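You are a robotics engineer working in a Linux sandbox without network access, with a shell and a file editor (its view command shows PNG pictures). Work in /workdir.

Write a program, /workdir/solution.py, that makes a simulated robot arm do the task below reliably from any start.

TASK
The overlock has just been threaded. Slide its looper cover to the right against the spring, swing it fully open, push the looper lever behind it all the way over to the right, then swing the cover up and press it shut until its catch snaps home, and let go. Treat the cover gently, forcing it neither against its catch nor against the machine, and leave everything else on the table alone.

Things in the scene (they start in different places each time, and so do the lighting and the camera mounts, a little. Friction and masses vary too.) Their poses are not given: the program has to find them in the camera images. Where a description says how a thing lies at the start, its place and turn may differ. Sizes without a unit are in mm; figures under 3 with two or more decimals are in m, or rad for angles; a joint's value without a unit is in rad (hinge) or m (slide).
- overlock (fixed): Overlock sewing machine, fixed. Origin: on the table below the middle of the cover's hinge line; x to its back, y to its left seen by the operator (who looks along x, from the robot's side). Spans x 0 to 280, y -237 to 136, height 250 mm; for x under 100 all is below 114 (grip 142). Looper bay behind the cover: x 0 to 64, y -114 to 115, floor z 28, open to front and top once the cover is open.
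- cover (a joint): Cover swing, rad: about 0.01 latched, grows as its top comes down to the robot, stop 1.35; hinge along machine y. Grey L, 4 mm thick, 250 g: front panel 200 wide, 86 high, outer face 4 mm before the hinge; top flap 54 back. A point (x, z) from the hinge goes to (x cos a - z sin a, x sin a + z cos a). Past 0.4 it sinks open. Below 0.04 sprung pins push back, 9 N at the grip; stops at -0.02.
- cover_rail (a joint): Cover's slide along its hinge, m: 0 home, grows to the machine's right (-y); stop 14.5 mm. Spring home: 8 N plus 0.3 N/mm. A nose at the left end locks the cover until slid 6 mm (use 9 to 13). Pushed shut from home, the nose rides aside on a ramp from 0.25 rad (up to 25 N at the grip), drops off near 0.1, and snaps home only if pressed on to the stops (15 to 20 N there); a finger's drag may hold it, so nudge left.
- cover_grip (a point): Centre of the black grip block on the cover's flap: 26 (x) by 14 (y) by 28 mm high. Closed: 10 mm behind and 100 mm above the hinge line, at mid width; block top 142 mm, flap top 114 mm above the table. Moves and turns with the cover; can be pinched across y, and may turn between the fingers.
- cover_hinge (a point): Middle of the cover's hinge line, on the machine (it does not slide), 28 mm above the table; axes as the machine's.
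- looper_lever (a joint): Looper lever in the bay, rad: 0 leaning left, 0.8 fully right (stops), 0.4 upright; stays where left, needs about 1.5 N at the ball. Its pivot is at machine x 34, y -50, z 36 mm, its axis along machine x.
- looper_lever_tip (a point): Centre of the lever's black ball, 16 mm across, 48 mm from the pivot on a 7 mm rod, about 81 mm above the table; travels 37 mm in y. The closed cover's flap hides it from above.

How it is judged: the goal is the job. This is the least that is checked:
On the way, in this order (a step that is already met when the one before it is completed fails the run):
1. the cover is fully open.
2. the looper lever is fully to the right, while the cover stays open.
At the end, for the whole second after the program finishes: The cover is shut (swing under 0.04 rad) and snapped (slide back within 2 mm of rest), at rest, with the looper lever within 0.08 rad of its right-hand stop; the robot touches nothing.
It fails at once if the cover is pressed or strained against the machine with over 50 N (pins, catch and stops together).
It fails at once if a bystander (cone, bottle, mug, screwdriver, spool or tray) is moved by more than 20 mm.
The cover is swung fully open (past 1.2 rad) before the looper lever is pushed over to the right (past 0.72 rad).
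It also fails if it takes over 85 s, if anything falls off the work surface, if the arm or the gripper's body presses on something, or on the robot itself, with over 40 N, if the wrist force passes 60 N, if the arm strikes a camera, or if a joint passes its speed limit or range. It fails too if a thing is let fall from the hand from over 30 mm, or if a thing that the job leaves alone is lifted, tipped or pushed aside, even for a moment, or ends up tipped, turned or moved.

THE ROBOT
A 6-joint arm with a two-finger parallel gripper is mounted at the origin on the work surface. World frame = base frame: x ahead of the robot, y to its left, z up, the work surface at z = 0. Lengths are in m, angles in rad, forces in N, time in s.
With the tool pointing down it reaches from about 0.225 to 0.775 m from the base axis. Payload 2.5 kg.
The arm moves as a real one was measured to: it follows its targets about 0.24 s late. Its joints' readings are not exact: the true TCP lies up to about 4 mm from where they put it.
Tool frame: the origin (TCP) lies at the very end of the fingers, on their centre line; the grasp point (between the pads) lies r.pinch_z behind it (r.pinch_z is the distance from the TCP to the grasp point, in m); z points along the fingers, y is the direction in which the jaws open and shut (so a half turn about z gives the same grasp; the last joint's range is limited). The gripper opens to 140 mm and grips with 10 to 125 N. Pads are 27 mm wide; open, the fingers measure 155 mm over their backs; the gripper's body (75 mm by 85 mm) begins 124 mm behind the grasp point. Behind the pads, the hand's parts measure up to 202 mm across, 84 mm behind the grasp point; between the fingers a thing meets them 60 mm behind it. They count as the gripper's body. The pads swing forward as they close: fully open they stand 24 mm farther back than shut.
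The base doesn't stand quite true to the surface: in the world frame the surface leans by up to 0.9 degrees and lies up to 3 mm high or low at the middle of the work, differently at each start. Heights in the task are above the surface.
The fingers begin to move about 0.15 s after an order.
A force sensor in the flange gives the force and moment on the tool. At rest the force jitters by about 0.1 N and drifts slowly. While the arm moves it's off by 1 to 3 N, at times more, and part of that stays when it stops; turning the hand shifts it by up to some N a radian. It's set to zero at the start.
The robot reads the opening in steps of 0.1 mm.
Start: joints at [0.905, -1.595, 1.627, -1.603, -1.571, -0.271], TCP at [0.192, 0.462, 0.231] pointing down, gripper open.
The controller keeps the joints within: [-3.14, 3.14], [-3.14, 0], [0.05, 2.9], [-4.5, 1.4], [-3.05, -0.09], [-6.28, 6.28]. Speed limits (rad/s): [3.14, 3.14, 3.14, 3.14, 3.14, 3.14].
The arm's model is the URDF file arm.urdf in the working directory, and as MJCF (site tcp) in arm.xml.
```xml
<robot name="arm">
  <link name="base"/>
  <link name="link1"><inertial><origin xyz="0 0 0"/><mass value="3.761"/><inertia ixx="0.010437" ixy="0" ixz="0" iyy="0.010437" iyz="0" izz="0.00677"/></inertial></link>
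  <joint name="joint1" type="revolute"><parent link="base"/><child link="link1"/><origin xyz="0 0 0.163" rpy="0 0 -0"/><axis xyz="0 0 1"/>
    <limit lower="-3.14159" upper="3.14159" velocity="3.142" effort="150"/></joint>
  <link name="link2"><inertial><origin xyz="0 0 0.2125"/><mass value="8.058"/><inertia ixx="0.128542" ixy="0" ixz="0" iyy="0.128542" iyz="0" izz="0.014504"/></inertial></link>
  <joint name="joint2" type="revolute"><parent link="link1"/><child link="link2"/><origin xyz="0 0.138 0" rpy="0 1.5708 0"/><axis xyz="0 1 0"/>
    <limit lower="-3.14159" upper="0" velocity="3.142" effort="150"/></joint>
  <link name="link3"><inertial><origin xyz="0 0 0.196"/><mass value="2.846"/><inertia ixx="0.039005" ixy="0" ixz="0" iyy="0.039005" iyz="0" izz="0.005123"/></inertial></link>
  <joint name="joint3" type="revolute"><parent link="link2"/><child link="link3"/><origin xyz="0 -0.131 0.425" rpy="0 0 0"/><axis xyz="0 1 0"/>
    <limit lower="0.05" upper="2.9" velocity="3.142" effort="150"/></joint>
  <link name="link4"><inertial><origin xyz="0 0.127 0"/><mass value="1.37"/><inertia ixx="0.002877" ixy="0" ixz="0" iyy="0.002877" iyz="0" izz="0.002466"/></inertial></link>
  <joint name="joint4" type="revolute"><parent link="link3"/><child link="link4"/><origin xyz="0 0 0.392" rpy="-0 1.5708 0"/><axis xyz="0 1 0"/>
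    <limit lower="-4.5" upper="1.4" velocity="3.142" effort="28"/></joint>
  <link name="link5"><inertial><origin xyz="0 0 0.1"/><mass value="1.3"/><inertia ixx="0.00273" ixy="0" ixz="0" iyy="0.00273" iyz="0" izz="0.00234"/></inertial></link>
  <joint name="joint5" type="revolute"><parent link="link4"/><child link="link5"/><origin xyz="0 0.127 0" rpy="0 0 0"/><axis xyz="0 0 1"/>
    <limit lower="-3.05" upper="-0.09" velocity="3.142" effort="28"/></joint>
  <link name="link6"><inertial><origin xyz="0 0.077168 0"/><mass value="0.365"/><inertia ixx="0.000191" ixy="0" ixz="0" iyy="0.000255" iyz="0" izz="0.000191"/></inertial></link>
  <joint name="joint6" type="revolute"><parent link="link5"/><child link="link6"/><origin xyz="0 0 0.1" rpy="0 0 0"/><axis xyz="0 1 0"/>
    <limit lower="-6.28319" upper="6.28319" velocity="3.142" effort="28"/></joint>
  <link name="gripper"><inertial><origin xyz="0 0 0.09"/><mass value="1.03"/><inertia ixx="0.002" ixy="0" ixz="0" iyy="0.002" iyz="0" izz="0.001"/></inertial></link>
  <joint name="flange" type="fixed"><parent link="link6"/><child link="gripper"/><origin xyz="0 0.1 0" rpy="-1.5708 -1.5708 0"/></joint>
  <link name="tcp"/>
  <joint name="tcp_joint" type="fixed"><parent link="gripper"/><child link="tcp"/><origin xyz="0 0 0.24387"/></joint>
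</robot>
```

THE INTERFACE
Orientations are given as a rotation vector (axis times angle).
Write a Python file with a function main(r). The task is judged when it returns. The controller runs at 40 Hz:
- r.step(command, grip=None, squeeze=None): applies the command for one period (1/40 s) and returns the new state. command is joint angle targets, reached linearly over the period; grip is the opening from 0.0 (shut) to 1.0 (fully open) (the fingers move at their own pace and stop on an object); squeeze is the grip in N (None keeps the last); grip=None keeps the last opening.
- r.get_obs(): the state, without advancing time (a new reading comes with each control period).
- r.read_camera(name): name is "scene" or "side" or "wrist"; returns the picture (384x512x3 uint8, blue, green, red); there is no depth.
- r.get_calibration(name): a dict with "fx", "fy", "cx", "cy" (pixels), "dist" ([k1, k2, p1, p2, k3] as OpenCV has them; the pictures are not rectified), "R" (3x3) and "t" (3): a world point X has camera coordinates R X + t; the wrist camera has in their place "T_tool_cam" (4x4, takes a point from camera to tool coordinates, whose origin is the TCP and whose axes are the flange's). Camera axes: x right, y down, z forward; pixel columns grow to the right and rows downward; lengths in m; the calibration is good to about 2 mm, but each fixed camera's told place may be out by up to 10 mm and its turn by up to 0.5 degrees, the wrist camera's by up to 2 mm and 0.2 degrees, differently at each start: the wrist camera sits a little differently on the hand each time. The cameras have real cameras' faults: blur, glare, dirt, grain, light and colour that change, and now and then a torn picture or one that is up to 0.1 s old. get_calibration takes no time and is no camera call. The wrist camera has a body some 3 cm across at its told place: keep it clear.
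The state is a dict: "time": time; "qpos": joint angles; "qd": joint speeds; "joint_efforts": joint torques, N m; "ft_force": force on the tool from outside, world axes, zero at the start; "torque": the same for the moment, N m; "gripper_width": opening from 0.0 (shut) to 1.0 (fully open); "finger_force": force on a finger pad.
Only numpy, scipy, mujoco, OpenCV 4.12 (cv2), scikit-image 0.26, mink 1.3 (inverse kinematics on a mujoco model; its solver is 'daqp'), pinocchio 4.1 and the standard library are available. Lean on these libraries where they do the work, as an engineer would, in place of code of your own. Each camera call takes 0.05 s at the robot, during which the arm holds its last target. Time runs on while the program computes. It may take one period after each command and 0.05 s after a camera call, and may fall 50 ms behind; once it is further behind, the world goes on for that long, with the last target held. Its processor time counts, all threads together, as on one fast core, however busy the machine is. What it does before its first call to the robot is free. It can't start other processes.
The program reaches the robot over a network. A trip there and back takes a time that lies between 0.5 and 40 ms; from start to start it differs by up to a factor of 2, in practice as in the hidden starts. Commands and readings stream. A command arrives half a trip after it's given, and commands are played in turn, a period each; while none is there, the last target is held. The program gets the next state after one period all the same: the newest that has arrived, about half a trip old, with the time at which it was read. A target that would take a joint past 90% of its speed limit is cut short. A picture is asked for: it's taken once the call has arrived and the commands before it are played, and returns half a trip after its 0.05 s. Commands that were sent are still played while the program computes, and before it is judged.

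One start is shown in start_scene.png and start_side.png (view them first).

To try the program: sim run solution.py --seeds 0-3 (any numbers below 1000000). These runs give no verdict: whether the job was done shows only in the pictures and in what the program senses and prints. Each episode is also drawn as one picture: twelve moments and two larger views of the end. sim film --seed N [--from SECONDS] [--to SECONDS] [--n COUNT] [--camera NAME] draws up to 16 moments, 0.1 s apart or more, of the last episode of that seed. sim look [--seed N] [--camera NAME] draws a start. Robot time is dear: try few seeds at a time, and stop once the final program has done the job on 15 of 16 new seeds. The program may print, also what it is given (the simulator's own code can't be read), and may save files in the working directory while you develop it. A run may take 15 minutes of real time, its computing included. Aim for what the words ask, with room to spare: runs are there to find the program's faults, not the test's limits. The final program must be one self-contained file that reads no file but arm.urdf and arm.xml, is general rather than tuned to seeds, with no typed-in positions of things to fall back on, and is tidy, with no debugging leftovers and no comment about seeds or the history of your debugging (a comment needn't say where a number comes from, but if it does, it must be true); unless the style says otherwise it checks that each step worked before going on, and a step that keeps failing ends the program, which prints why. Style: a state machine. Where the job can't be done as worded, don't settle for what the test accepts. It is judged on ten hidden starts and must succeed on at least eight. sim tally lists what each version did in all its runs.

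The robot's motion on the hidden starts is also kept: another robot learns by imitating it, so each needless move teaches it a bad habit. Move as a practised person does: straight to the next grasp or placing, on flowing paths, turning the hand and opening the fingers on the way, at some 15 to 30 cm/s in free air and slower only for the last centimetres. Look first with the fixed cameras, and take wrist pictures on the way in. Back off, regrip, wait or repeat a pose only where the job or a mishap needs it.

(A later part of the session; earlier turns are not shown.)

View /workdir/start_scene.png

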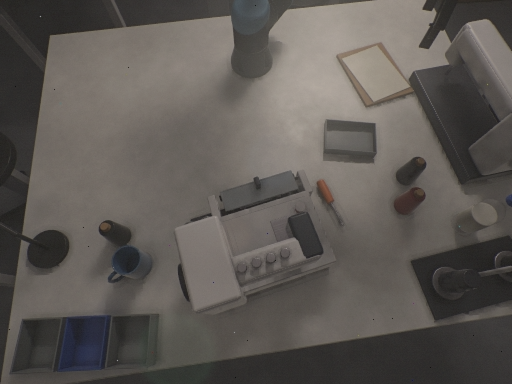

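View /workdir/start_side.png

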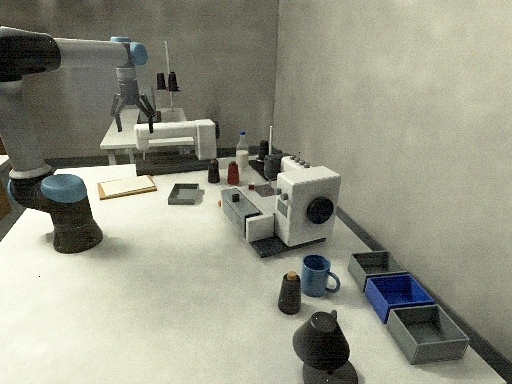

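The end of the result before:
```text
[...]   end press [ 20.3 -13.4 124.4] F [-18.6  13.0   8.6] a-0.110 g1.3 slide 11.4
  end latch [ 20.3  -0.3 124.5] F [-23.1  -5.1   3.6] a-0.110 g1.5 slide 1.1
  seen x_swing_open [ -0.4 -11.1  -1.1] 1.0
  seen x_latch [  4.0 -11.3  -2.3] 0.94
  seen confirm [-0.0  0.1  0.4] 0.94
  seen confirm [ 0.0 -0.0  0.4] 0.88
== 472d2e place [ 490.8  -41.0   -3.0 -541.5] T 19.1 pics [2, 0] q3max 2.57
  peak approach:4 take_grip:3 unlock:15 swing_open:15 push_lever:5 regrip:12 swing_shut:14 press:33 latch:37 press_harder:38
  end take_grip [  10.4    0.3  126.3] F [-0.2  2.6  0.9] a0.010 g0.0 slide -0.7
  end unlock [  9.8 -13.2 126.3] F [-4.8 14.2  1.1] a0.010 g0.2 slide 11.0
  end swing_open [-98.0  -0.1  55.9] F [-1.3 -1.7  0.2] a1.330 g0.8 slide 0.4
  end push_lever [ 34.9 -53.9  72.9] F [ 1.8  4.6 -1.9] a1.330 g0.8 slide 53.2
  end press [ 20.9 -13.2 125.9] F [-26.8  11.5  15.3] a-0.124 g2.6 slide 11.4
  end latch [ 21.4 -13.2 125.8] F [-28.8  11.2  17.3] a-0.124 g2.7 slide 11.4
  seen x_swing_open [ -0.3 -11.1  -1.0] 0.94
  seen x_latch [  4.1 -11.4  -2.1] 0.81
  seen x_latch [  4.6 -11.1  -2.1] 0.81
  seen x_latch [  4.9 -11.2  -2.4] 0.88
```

```bash
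cd /workdir; python3 plot.py t 76b7b7 2 press latch press_harder | head -90; python3 plot.py t 472d2e 2 press latch | head -42;  python3 plot.py t 472d2e 3 regrip push_lever swing_shut
```

```text
14.77 press      [  5.7 -13.3 125.4] F [-3.0 11.4  3.2] a0.032 g-1.4 w12.3 ff33
14.82 press      [  6.7 -13.3 125.4] F [-4.0 11.5  4.6] a0.025 g-1.3 w12.3 ff33
14.87 press      [  7.5 -13.3 125.4] F [-4.5 11.4  4.6] a0.019 g-1.2 w12.3 ff33
14.92 press      [  8.2 -13.3 125.4] F [-4.4 11.1  4.2] a0.012 g-1.2 w12.3 ff33
14.97 press      [  8.8 -13.3 125.4] F [-4.2 11.0  3.9] a0.006 g-1.1 w12.3 ff33
15.02 press      [  9.4 -13.3 125.3] F [-4.4 11.2  3.7] a-0.001 g-1.1 w12.3 ff33
15.07 press      [ 10.1 -13.3 125.3] F [-4.5 11.2  3.2] a-0.007 g-1.0 w12.3 ff33
15.12 press      [ 10.7 -13.3 125.3] F [-4.6 11.3  3.3] a-0.014 g-1.0 w12.3 ff33
15.17 press      [ 11.4 -13.3 125.2] F [-4.7 11.3  3.1] a-0.020 g-0.9 w12.3 ff33
15.22 press      [ 12.0 -13.3 125.2] F [-4.5 11.4  2.9] a-0.027 g-0.9 w12.3 ff33
15.27 press      [ 12.6 -13.3 125.1] F [-4.1 11.6  2.7] a-0.033 g-0.9 w12.3 ff33
15.32 press      [ 13.0 -13.3 125.1] F [-7.7 11.1  5.3] a-0.039 g-0.8 w12.3 ff33
15.37 press      [ 13.6 -13.3 125.0] F [-10.8  10.5   7.2] a-0.044 g-0.7 w12.3 ff33
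15.42 press      [ 14.2 -13.3 125.0] F [-10.8  10.4   6.8] a-0.048 g-0.7 w12.3 ff33
15.47 press      [ 14.6 -13.3 124.9] F [-11.0  10.3   6.8] a-0.052 g-0.6 w12.3 ff33
15.52 press      [ 15.1 -13.3 124.9] F [-11.3  10.4   6.4] a-0.057 g-0.5 w12.3 ff33
15.57 press      [ 15.5 -13.3 124.9] F [-11.6  10.3   6.1] a-0.061 g-0.4 w12.3 ff33
15.62 press      [ 15.9 -13.3 124.8] F [-11.5  10.3   5.8] a-0.065 g-0.4 w12.3 ff33
15.67 press      [ 16.2 -13.3 124.8] F [-11.4  10.4   5.7] a-0.069 g-0.3 w12.3 ff33
15.72 press      [ 16.6 -13.3 124.7] F [-11.6  10.5   5.1] a-0.073 g-0.3 w12.3 ff33
15.77 press      [ 17.0 -13.3 124.7] F [-11.8  10.7   5.2] a-0.076 g-0.2 w12.3 ff33
15.82 press      [ 17.4 -13.2 124.7] F [-12.1  10.8   5.2] a-0.080 g-0.2 w12.3 ff33
15.87 press      [ 17.7 -13.2 124.6] F [-12.6  10.8   5.1] a-0.084 g-0.1 w12.3 ff33
15.92 press      [ 18.1 -13.2 124.6] F [-12.9  10.7   5.0] a-0.087 g-0.1 w12.3 ff33
15.97 press      [ 18.5 -13.2 124.5] F [-13.1  10.7   5.0] a-0.091 g-0.1 w12.3 ff33
16.02 press      [ 18.8 -13.2 124.5] F [-13.6  10.8   5.2] a-0.094 g-0.0 w12.3 ff33
16.07 press      [ 19.2 -13.2 124.4] F [-13.6  10.5   5.2] a-0.097 g0.0 w12.3 ff33
16.12 press      [ 19.5 -13.2 124.4] F [-13.4  10.6   5.1] a-0.101 g0.0 w12.3 ff33
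16.17 press      [ 19.8 -13.2 124.3] F [-14.0  10.7   5.3] a-0.104 g0.1 w12.3 ff34
16.22 press      [ 20.0 -13.2 124.3] F [-15.6  10.5   6.5] a-0.106 g0.1 w12.3 ff34
16.27 press      [ 20.1 -13.2 124.3] F [-18.0  10.1   8.2] a-0.108 g0.2 w12.3 ff34
16.38 latch      [ 20.4 -13.2 124.3] F [-20.7   9.5  10.0] a-0.108 g0.3 w12.3 ff34
16.43 latch      [ 20.5 -13.2 124.3] F [-23.5   9.1  11.3] a-0.108 g0.4 w12.3 ff34
16.48 latch      [ 20.5 -13.1 124.3] F [-23.9   8.9  11.3] a-0.108 g0.5 w12.3 ff34
16.53 latch      [ 20.5 -13.1 124.3] F [-23.5   8.6  10.5] a-0.108 g0.5 w12.3 ff34
16.58 latch      [ 20.4 -12.9 124.3] F [-23.4   6.7   9.8] a-0.108 g0.6 w12.3 ff34
16.63 latch      [ 20.4 -12.6 124.3] F [-23.4   2.8   9.4] a-0.108 g0.7 w12.3 ff34
16.68 latch      [ 20.5 -11.6 124.3] F [-23.8  -1.4   9.4] a-0.108 g0.8 w12.3 ff34
16.73 latch      [ 20.4 -10.0 124.4] F [-24.2  -2.2   9.3] a-0.108 g0.8 w12.3 ff34
16.78 latch      [ 20.4  -8.1 124.4] F [-23.9  -2.2   8.8] a-0.108 g0.9 w12.3 ff34
16.83 latch      [ 20.4  -6.5 124.4] F [-23.6  -2.7   8.2] a-0.108 g0.9 w12.3 ff34
16.88 latch      [ 20.5  -5.8 124.4] F [-23.9  -9.9   8.9] a-0.108 g1.0 w12.3 ff34
16.93 latch      [ 20.3  -3.5 124.4] F [-25.3 -14.8  10.2] a-0.108 g1.0 w12.3 ff34
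16.98 latch      [ 20.3  -2.5 124.5] F [-26.8  -9.5  10.1] a-0.108 g1.0 w12.3 ff34
17.03 press_hard [ 20.3  -2.1 124.5] F [-27.1 -10.1  10.5] a-0.108 g1.0 w12.3 ff34
17.08 press_hard [ 20.3  -1.9 124.5] F [-26.9 -10.3  10.6] a-0.108 g1.1 w12.3 ff34
17.13 press_hard [ 20.3  -1.9 124.5] F [-27.0 -10.2  10.6] a-0.106 g1.1 w12.3 ff34
17.18 press_hard [ 20.2  -2.1 124.5] F [-26.6  -9.8   9.8] a-0.104 g1.2 w12.3 ff34
17.23 press_hard [ 20.2  -2.2 124.5] F [-25.1  -8.0   7.8] a-0.100 g1.3 w12.3 ff34
17.28 press_hard [ 20.0  -2.5 124.6] F [-22.2  -3.5   4.8] a-0.095 g1.3 w12.3 ff33
17.33 press_hard [ 19.8  -3.0 124.7] F [-18.4   3.8   0.9] a-0.091 g1.3 w12.3 ff33
17.38 press_hard [ 19.5  -4.2 124.7] F [-14.2  10.7  -3.0] a-0.086 g1.2 w12.3 ff32
17.43 press_hard [ 19.1  -6.1 124.7] F [-11.6  12.9  -5.7] a-0.083 g1.1 w12.3 ff32
17.48 press_hard [ 18.7  -8.1 124.8] F [-10.8  13.2  -6.7] a-0.080 g1.0 w12.3 ff32
17.53 press_hard [ 18.4  -9.8 124.8] F [-10.0  13.7  -7.2] a-0.079 g0.8 w12.3 ff32
17.58 press_hard [ 18.2 -11.2 124.9] F [-9.4 14.1 -7.7] a-0.078 g0.7 w12.3 ff32
17.63 press      [ 18.1 -12.2 124.8] F [-9.1 14.6 -6.9] a-0.081 g0.6 w12.3 ff32
17.68 press      [ 18.0 -12.6 124.8] F [-8.8 14.9 -6.0] a-0.088 g0.4 w12.3 ff32
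17.73 press      [ 18.2 -12.8 124.7] F [-9.2 14.7 -4.9] a-0.094 g0.3 w12.3 ff33
17.78 press      [ 18.7 -12.8 124.6] F [-9.9 14.8 -3.4] a-0.101 g0.3 w12.3 ff33
17.83 press      [ 19.3 -12.8 124.5] F [-10.9  14.8  -1.2] a-0.106 g0.2 w12.3 ff33
17.88 press      [ 19.9 -12.8 124.4] F [-12.1  14.8   1.2] a-0.112 g0.2 w12.3 ff34
17.93 press      [ 20.3 -12.8 124.3] F [-15.5  14.3   4.9] a-0.116 g0.2 w12.3 ff34
17.98 press      [ 20.6 -12.8 124.2] F [-20.4  13.5   9.5] a-0.119 g0.2 w12.3 ff34
18.11 latch      [ 21.1 -12.7 124.2] F [-24.4  12.7  12.5] a-0.120 g0.3 w12.3 ff35
18.16 latch      [ 21.2 -12.8 124.1] F [-27.9  12.0  14.6] a-0.120 g0.5 w12.3 ff35
18.21 latch      [ 21.2 -12.7 124.2] F [-29.1  11.7  14.8] a-0.120 g0.6 w12.3 ff35
18.26 latch      [ 21.2 -12.6 124.2] F [-29.0  11.4  14.0] a-0.120 g0.7 w12.3 ff35
18.31 latch      [ 21.2 -12.5 124.2] F [-28.6  10.4  13.2] a-0.120 g0.8 w12.3 ff34
18.36 latch      [ 21.2 -12.3 124.2] F [-28.5   7.4  12.6] a-0.120 g0.9 w12.3 ff34
18.41 latch      [ 21.2 -11.9 124.2] F [-28.8   2.5  12.4] a-0.120 g1.0 w12.3 ff35
18.46 latch      [ 21.2 -11.3 124.2] F [-29.6  -4.6  12.4] a-0.120 g1.1 w12.3 ff35
18.51 latch      [ 21.2  -9.7 124.3] F [-30.1  -8.7  12.5] a-0.120 g1.1 w12.3 ff34
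18.56 latch      [ 21.2  -7.8 124.3] F [-29.9  -8.2  11.9] a-0.120 g1.1 w12.3 ff34
18.61 latch      [ 21.2  -6.6 124.3] F [-29.7  -7.7  11.5] a-0.120 g1.1 w12.3 ff34
18.66 press_hard [ 21.3  -6.5 124.3] F [-29.6 -10.2  11.2] a-0.120 g1.2 w12.3 ff34
18.71 press_hard [ 21.3  -6.5 124.3] F [-29.8 -12.7  11.6] a-0.119 g1.2 w12.3 ff34
18.76 press_hard [ 21.3  -6.5 124.3] F [-30.0 -13.1  11.8] a-0.118 g1.3 w12.3 ff34
18.81 press_hard [ 21.3  -6.6 124.3] F [-29.6 -12.8  11.1] a-0.115 g1.4 w12.3 ff34
18.86 press_hard [ 21.2  -6.7 124.4] F [-28.4 -11.5   9.6] a-0.111 g1.5 w12.3 ff34
18.91 press_hard [ 21.0  -6.9 124.4] F [-26.0  -8.3   6.9] a-0.107 g1.5 w12.3 ff33
18.96 press_hard [ 20.8  -7.2 124.5] F [-22.5  -3.1   3.4] a-0.102 g1.5 w12.3 ff33
19.01 press_hard [ 20.4  -7.6 124.6] F [-20.3   3.6   1.1] a-0.098 g1.4 w12.3 ff33
19.06 press_hard [ 20.0  -8.1 124.7] F [-17.6  10.6  -2.0] a-0.094 g1.4 w12.3 ff32
19.11 press_hard [ 19.6  -9.3 124.7] F [-14.1  14.6  -5.1] a-0.091 g1.3 w12.3 ff32
19.16 press_hard [ 19.4 -10.6 124.8] F [-11.7  14.3  -6.8] a-0.090 g1.1 w12.3 ff32
19.21 press_hard [ 19.2 -11.6 124.8] F [-11.1  14.3  -6.5] a-0.090 g1.0 w12.3 ff32
19.26 press      [ 19.0 -12.3 124.8] F [-10.8  14.8  -6.1] a-0.093 g0.9 w12.3 ff32
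19.31 press      [ 19.0 -12.6 124.7] F [-10.5  15.0  -5.8] a-0.099 g0.8 w12.3 ff32
19.36 press      [ 19.2 -12.7 124.7] F [-10.6  15.0  -5.2] a-0.106 g0.7 w12.3 ff33
14.75 press      [  5.5 -13.6 126.8] F [-2.4 12.2  5.5] a0.032 g0.2 w12.3 ff33
14.80 press      [  6.6 -13.5 126.8] F [-3.2 12.2  6.0] a0.025 g0.3 w12.3 ff33
14.85 press      [  7.4 -13.5 126.8] F [-3.4 12.0  6.5] a0.019 g0.4 w12.3 ff33
14.90 press      [  8.0 -13.5 126.8] F [-3.6 12.1  6.0] a0.012 g0.5 w12.3 ff33
14.95 press      [  8.7 -13.5 126.9] F [-3.5 12.1  5.8] a0.006 g0.6 w12.3 ff33
15.00 press      [  9.3 -13.5 126.8] F [-3.1 12.0  5.5] a-0.001 g0.6 w12.3 ff33
15.05 press      [ 10.0 -13.5 126.8] F [-3.2 11.9  4.8] a-0.007 g0.7 w12.3 ff33
15.10 press      [ 10.6 -13.5 126.8] F [-3.3 11.7  4.4] a-0.014 g0.8 w12.3 ff33
15.15 press      [ 11.2 -13.5 126.8] F [-3.2 11.9  4.2] a-0.020 g0.8 w12.3 ff33
15.20 press      [ 11.9 -13.5 126.7] F [-3.4 11.8  3.9] a-0.027 g0.9 w12.3 ff33
15.25 press      [ 12.3 -13.5 126.7] F [-5.5 11.7  5.2] a-0.033 g0.9 w12.3 ff34
15.30 press      [ 12.9 -13.5 126.6] F [-9.5 11.3  8.3] a-0.039 g1.0 w12.3 ff33
15.35 press      [ 13.5 -13.5 126.6] F [-9.7 11.1  8.1] a-0.043 g1.1 w12.3 ff33
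15.40 press      [ 14.0 -13.5 126.5] F [-9.9 11.2  7.8] a-0.048 g1.2 w12.3 ff33
15.45 press      [ 14.5 -13.5 126.5] F [-10.2  11.2   7.6] a-0.052 g1.3 w12.3 ff33
15.50 press      [ 14.9 -13.5 126.5] F [-10.5  11.1   7.3] a-0.057 g1.4 w12.3 ff33
15.55 press      [ 15.4 -13.5 126.4] F [-10.9  11.2   6.9] a-0.061 g1.5 w12.3 ff33
15.60 press      [ 15.8 -13.5 126.4] F [-11.1  11.4   6.5] a-0.065 g1.6 w12.3 ff33
15.65 press      [ 16.2 -13.5 126.4] F [-11.1  11.5   6.4] a-0.070 g1.6 w12.3 ff33
15.70 press      [ 16.6 -13.5 126.3] F [-11.2  11.6   6.4] a-0.074 g1.7 w12.3 ff33
15.75 press      [ 17.0 -13.5 126.3] F [-11.4  11.4   6.3] a-0.078 g1.8 w12.3 ff33
15.80 press      [ 17.4 -13.5 126.3] F [-11.4  11.1   6.0] a-0.082 g1.8 w12.3 ff33
15.85 press      [ 17.8 -13.5 126.2] F [-11.8  11.1   5.9] a-0.086 g1.9 w12.3 ff33
15.90 press      [ 18.2 -13.5 126.2] F [-12.1  11.0   5.9] a-0.090 g1.9 w12.3 ff33
15.95 press      [ 18.6 -13.5 126.2] F [-12.2  10.9   5.7] a-0.093 g2.0 w12.3 ff33
16.00 press      [ 19.0 -13.5 126.1] F [-12.4  11.2   5.6] a-0.097 g2.0 w12.3 ff33
16.05 press      [ 19.3 -13.5 126.1] F [-13.0  11.4   5.9] a-0.101 g2.1 w12.3 ff34
16.10 press      [ 19.5 -13.5 126.0] F [-15.5  11.1   7.8] a-0.103 g2.1 w12.3 ff34
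16.15 press      [ 19.8 -13.5 126.0] F [-18.4  10.7   9.9] a-0.105 g2.2 w12.3 ff34
16.28 latch      [ 20.1 -13.5 126.0] F [-21.6  10.1  12.4] a-0.105 g2.3 w12.3 ff34
16.33 latch      [ 20.1 -13.5 126.0] F [-24.7   9.6  14.1] a-0.105 g2.5 w12.3 ff34
16.38 latch      [ 20.1 -13.4 126.0] F [-25.0   9.7  13.9] a-0.105 g2.6 w12.3 ff34
16.43 latch      [ 20.1 -13.3 126.0] F [-24.6   9.4  12.8] a-0.105 g2.7 w12.3 ff34
16.48 latch      [ 20.1 -13.2 126.1] F [-24.3   7.5  11.7] a-0.105 g2.8 w12.3 ff34
16.53 latch      [ 20.0 -12.8 126.0] F [-24.1   3.5  10.6] a-0.105 g2.9 w12.3 ff34
16.58 latch      [ 20.0 -11.9 126.1] F [-23.8  -0.5  10.2] a-0.105 g3.0 w12.3 ff34
16.63 latch      [ 20.0 -10.3 126.1] F [-23.6  -1.1   9.3] a-0.105 g3.1 w12.3 ff34
16.68 latch      [ 20.0  -8.4 126.1] F [-23.4  -1.1   8.3] a-0.105 g3.1 w12.3 ff34
16.73 latch      [ 20.0  -6.6 126.1] F [-23.0  -1.4   7.6] a-0.105 g3.2 w12.3 ff34
16.78 latch      [ 20.1  -5.8 126.1] F [-23.5  -7.5   7.8] a-0.105 g3.2 w12.3 ff34
16.83 latch      [ 19.9  -3.6 126.2] F [-24.9 -10.7   9.1] a-0.105 g3.2 w12.3 ff34
16.88 latch      [ 19.8  -2.2 126.2] F [-26.3  -5.4   9.7] a-0.105 g3.2 w12.3 ff34
8.27 push_lever [-98.0  -0.0  55.9] F [ 0.4  0.8 -0.4] a1.330 g0.8 w40.0 ff0
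8.34 push_lever [-98.1  -0.0  56.0] F [ 0.4  0.8 -0.4] a1.330 g0.8 w40.0 ff0
8.42 push_lever [-98.3  -0.1  57.2] F [ 0.5  0.5 -0.7] a1.330 g0.8 w40.0 ff0
8.49 push_lever [-99.0  -0.1  61.7] F [ 0.3  0.6 -1.6] a1.330 g0.8 w40.0 ff0
8.57 push_lever [-100.1   -0.1   71.1] F [ 0.8  0.4 -2.5] a1.330 g0.8 w40.0 ff0
8.64 push_lever [-101.5   -0.0   84.2] F [ 0.3  0.1 -1.4] a1.330 g0.8 w40.0 ff0
8.72 push_lever [-102.3    0.0   98.4] F [ 0.1  1.0 -0.2] a1.330 g0.8 w40.0 ff0
8.79 push_lever [-100.5   -0.2  110.7] F [-1.6  1.0 -0.3] a1.330 g0.8 w35.9 ff0
8.87 push_lever [-93.3  -0.8 118.7] F [-1.8  0.3  1.0] a1.330 g0.8 w17.6 ff0
8.94 push_lever [-81.0  -2.1 122.5] F [-1.1  0.5  1.0] a1.330 g0.8 w0.9 ff0
9.02 push_lever [-65.8  -3.6 123.3] F [-0.6  0.2  0.1] a1.330 g0.8 w0.0 ff0
9.09 push_lever [-50.4  -5.0 121.8] F [-0.1 -0.5  0.7] a1.330 g0.8 w0.0 ff0
9.17 push_lever [-35.8  -5.9 117.5] F [ 0.6 -0.4  0.6] a1.330 g0.8 w0.0 ff0
9.24 push_lever [-22.2  -6.5 111.1] F [ 1.5 -0.0  1.2] a1.330 g0.8 w0.0 ff0
9.32 push_lever [ -9.1  -7.0 103.8] F [ 0.6  0.2  0.2] a1.330 g0.8 w0.0 ff0
9.39 push_lever [ 3.6 -7.3 96.4] F [ 0.2  1.3 -0.3] a1.330 g0.8 w0.0 ff0
9.47 push_lever [15.1 -7.6 89.2] F [ 1.4  1.2  0.0] a1.330 g0.8 w0.0 ff0
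9.54 push_lever [24.1 -8.0 82.8] F [ 2.3  1.2 -0.8] a1.330 g0.8 w0.0 ff0
9.62 push_lever [30.0 -8.9 77.7] F [ 1.9  0.7 -0.2] a1.330 g0.8 w0.0 ff0
9.69 push_lever [ 33.3 -11.1  74.5] F [ 1.8  1.3 -0.2] a1.330 g0.8 w0.0 ff0
9.77 push_lever [ 34.7 -14.9  73.1] F [ 1.1  1.3 -0.1] a1.330 g0.8 w0.0 ff0
9.84 push_lever [ 35.1 -19.4  72.8] F [ 1.0  2.3  1.0] a1.330 g0.8 w-0.0 ff2
9.92 push_lever [ 35.3 -24.5  73.1] F [ 0.3  3.8  3.5] a1.330 g0.8 w-0.0 ff1
9.99 push_lever [ 35.3 -29.8  73.1] F [ 0.5  3.1  3.0] a1.330 g0.8 w-0.0 ff1
10.07 push_lever [ 35.2 -35.1  73.2] F [ 0.9  3.2  2.2] a1.330 g0.8 w-0.0 ff1
10.14 push_lever [ 35.2 -40.3  73.2] F [ 1.6  3.0  2.5] a1.330 g0.8 w-0.0 ff1
10.22 push_lever [ 35.2 -44.8  73.2] F [ 1.6  2.4  2.0] a1.330 g0.8 w-0.0 ff1
10.29 push_lever [ 35.2 -48.0  73.1] F [ 2.3  2.2  0.9] a1.330 g0.8 w-0.0 ff1
10.37 push_lever [ 35.1 -49.8  73.0] F [ 2.5  2.2 -0.6] a1.330 g0.8 w-0.0 ff1
10.44 push_lever [ 35.0 -50.9  73.0] F [ 1.7  2.6 -1.1] a1.330 g0.8 w-0.0 ff1
10.52 push_lever [ 35.0 -51.6  72.9] F [ 1.6  2.9 -1.1] a1.330 g0.8 w-0.0 ff1
10.59 push_lever [ 34.9 -52.3  72.9] F [ 1.8  2.9 -1.4] a1.330 g0.8 w-0.0 ff1
10.67 push_lever [ 34.9 -53.1  72.9] F [ 1.4  2.5 -1.1] a1.330 g0.8 w-0.0 ff1
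10.74 push_lever [ 34.9 -53.7  72.9] F [ 1.4  2.9 -1.3] a1.330 g0.8 w-0.0 ff2
10.82 regrip     [ 34.8 -54.0  72.9] F [ 2.0  5.8 -2.3] a1.330 g0.8 w-0.0 ff3
10.89 regrip     [ 34.8 -54.3  72.9] F [ 2.4  9.0 -2.8] a1.330 g0.8 w-0.1 ff5
10.97 regrip     [ 34.7 -54.3  72.9] F [ 3.1 11.0 -3.4] a1.330 g0.8 w-0.1 ff5
11.04 regrip     [ 34.1 -53.8  73.4] F [ 5.2  9.9 -5.4] a1.330 g0.8 w-0.0 ff3
11.12 regrip     [ 31.3 -52.1  75.3] F [ 3.6  2.6 -1.6] a1.330 g0.8 w-0.0 ff0
11.19 regrip     [ 25.0 -47.5  79.5] F [ 2.1  0.2 -0.7] a1.330 g0.8 w-0.0 ff0
11.27 regrip     [ 15.3 -41.1  85.8] F [ 2.3 -0.0 -0.3] a1.330 g0.8 w-0.0 ff0
11.34 regrip     [  3.5 -34.0  93.4] F [ 2.1  0.8 -0.4] a1.330 g0.8 w-0.0 ff0
11.42 regrip     [ -8.9 -26.7 101.3] F [ 0.9  0.5  0.3] a1.330 g0.8 w-0.0 ff0
11.49 regrip     [-21.6 -19.5 109.2] F [-0.0  0.4 -0.7] a1.330 g0.8 w4.0 ff0
11.57 regrip     [-34.6 -12.9 116.1] F [ 0.5  0.8 -0.2] a1.330 g0.8 w22.4 ff0
11.64 regrip     [-48.7  -7.9 120.8] F [ 0.6  1.2 -0.1] a1.330 g0.8 w39.0 ff0
11.72 regrip     [-64.0  -4.6 122.8] F [ 1.6  1.1  0.0] a1.330 g0.8 w40.0 ff0
11.79 regrip     [-79.5  -2.5 122.5] F [ 1.7  1.6  0.2] a1.330 g0.8 w40.0 ff0
11.87 regrip     [-92.4  -1.0 119.4] F [ 0.5  0.7  0.7] a1.330 g0.8 w40.0 ff0
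11.94 regrip     [-100.0   -0.1  112.1] F [-1.8  0.7  1.1] a1.330 g0.8 w40.0 ff0
12.02 regrip     [-102.3    0.3  100.4] F [-2.0  1.5  0.7] a1.330 g0.8 w40.0 ff0
12.09 regrip     [-101.8    0.2   86.9] F [-0.8  1.2  0.2] a1.330 g0.8 w40.0 ff0
12.17 regrip     [-100.7    0.1   74.6] F [-0.0  1.2  0.1] a1.330 g0.8 w40.0 ff0
12.24 regrip     [-99.7  -0.0  65.2] F [-0.2  1.1 -1.1] a1.330 g0.8 w40.0 ff0
12.32 regrip     [-98.9  -0.1  58.9] F [ 0.3  0.8 -1.0] a1.330 g0.8 w40.0 ff0
12.39 regrip     [-98.4  -0.1  55.3] F [ 0.2  0.6 -1.0] a1.330 g0.8 w40.0 ff0
12.47 regrip     [-98.1  -0.1  53.8] F [ 0.3  0.8 -0.8] a1.330 g0.8 w40.0 ff0
12.54 regrip     [-98.0  -0.0  53.5] F [ 0.1  0.8 -0.5] a1.330 g0.8 w40.0 ff0
12.62 regrip     [-97.9  -0.0  53.6] F [-0.0  0.0  0.1] a1.330 g0.8 w35.9 ff0
12.69 regrip     [-97.9  -0.0  53.6] F [ 0.0 -0.1 -0.1] a1.330 g0.8 w17.6 ff0
12.77 regrip     [-97.9  -0.3  53.6] F [-3.3 -3.3  2.4] a1.330 g0.8 w12.8 ff23
12.93 swing_shut [-97.9  -0.3  53.6] F [-3.7 -3.2  3.3] a1.350 g0.0 w12.8 ff23
13.00 swing_shut [-97.9  -0.3  53.6] F [-3.3 -3.0  2.6] a1.348 g0.1 w12.8 ff23
13.07 swing_shut [-98.0  -0.3  53.7] F [-2.4 -3.0  2.1] a1.342 g0.2 w12.8 ff22
13.15 swing_shut [-98.0  -0.3  54.0] F [-0.2 -2.7 -0.2] a1.328 g0.2 w12.8 ff22
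13.22 swing_shut [-97.7  -0.3  54.8] F [ 3.6 -2.0 -3.9] a1.305 g0.2 w12.8 ff22
13.30 swing_shut [-97.2  -0.4  56.3] F [ 6.3 -1.8 -6.8] a1.271 g-0.0 w12.8 ff21
13.38 swing_shut [-96.3  -0.4  58.7] F [ 6.1 -1.5 -7.5] a1.226 g-0.2 w12.8 ff22
13.45 swing_shut [-94.9  -0.4  62.0] F [ 4.0 -1.5 -7.0] a1.171 g-0.4 w12.8 ff22
13.53 swing_shut [-92.9  -0.3  66.3] F [ 0.7 -1.9 -5.4] a1.105 g-0.5 w12.8 ff22
13.60 swing_shut [-90.1  -0.3  71.6] F [-1.9 -2.7 -4.0] a1.030 g-0.5 w12.8 ff22
13.68 swing_shut [-86.4  -0.3  77.5] F [-3.6 -2.6 -3.5] a0.948 g-0.5 w12.8 ff22
13.75 swing_shut [-81.8  -0.3  84.2] F [-3.5 -2.0 -3.3] a0.860 g-0.5 w12.8 ff22
13.82 swing_shut [-76.2  -0.8  91.0] F [-3.2 -0.2 -3.5] a0.768 g-0.5 w12.8 ff22
13.90 swing_shut [-69.7  -1.9  97.7] F [-1.5  5.5 -4.6] a0.674 g-0.6 w12.8 ff22
13.97 swing_shut [-62.3  -4.7 104.0] F [-1.8  9.8 -4.2] a0.581 g-0.6 w12.8 ff22
14.05 swing_shut [-54.3  -8.1 109.7] F [-3.7 10.5 -1.1] a0.490 g-0.7 w12.8 ff22
14.12 swing_shut [-45.8 -11.0 114.6] F [-5.9 10.5  1.4] a0.404 g-0.6 w12.8 ff22
14.20 swing_shut [-37.2 -12.8 118.6] F [-5.1 10.8  1.6] a0.324 g-0.5 w12.8 ff22
14.28 swing_shut [-28.8 -13.5 121.7] F [-4.4 11.5  2.4] a0.252 g-0.5 w12.8 ff22
14.35 swing_shut [-20.9 -13.6 123.8] F [-4.2 11.8  3.1] a0.190 g-0.4 w12.8 ff22
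14.43 swing_shut [-13.7 -13.6 125.3] F [-4.0 11.7  3.9] a0.138 g-0.3 w12.8 ff22
14.50 swing_shut [ -7.4 -13.6 126.1] F [-3.6 12.1  5.2] a0.097 g-0.2 w12.8 ff23
14.57 swing_shut [ -2.2 -13.6 126.6] F [-2.3 11.4  5.6] a0.066 g-0.1 w12.8 ff23
14.65 swing_shut [  1.8 -13.6 126.7] F [-2.1 12.1  5.7] a0.046 g0.1 w12.8 ff23
```

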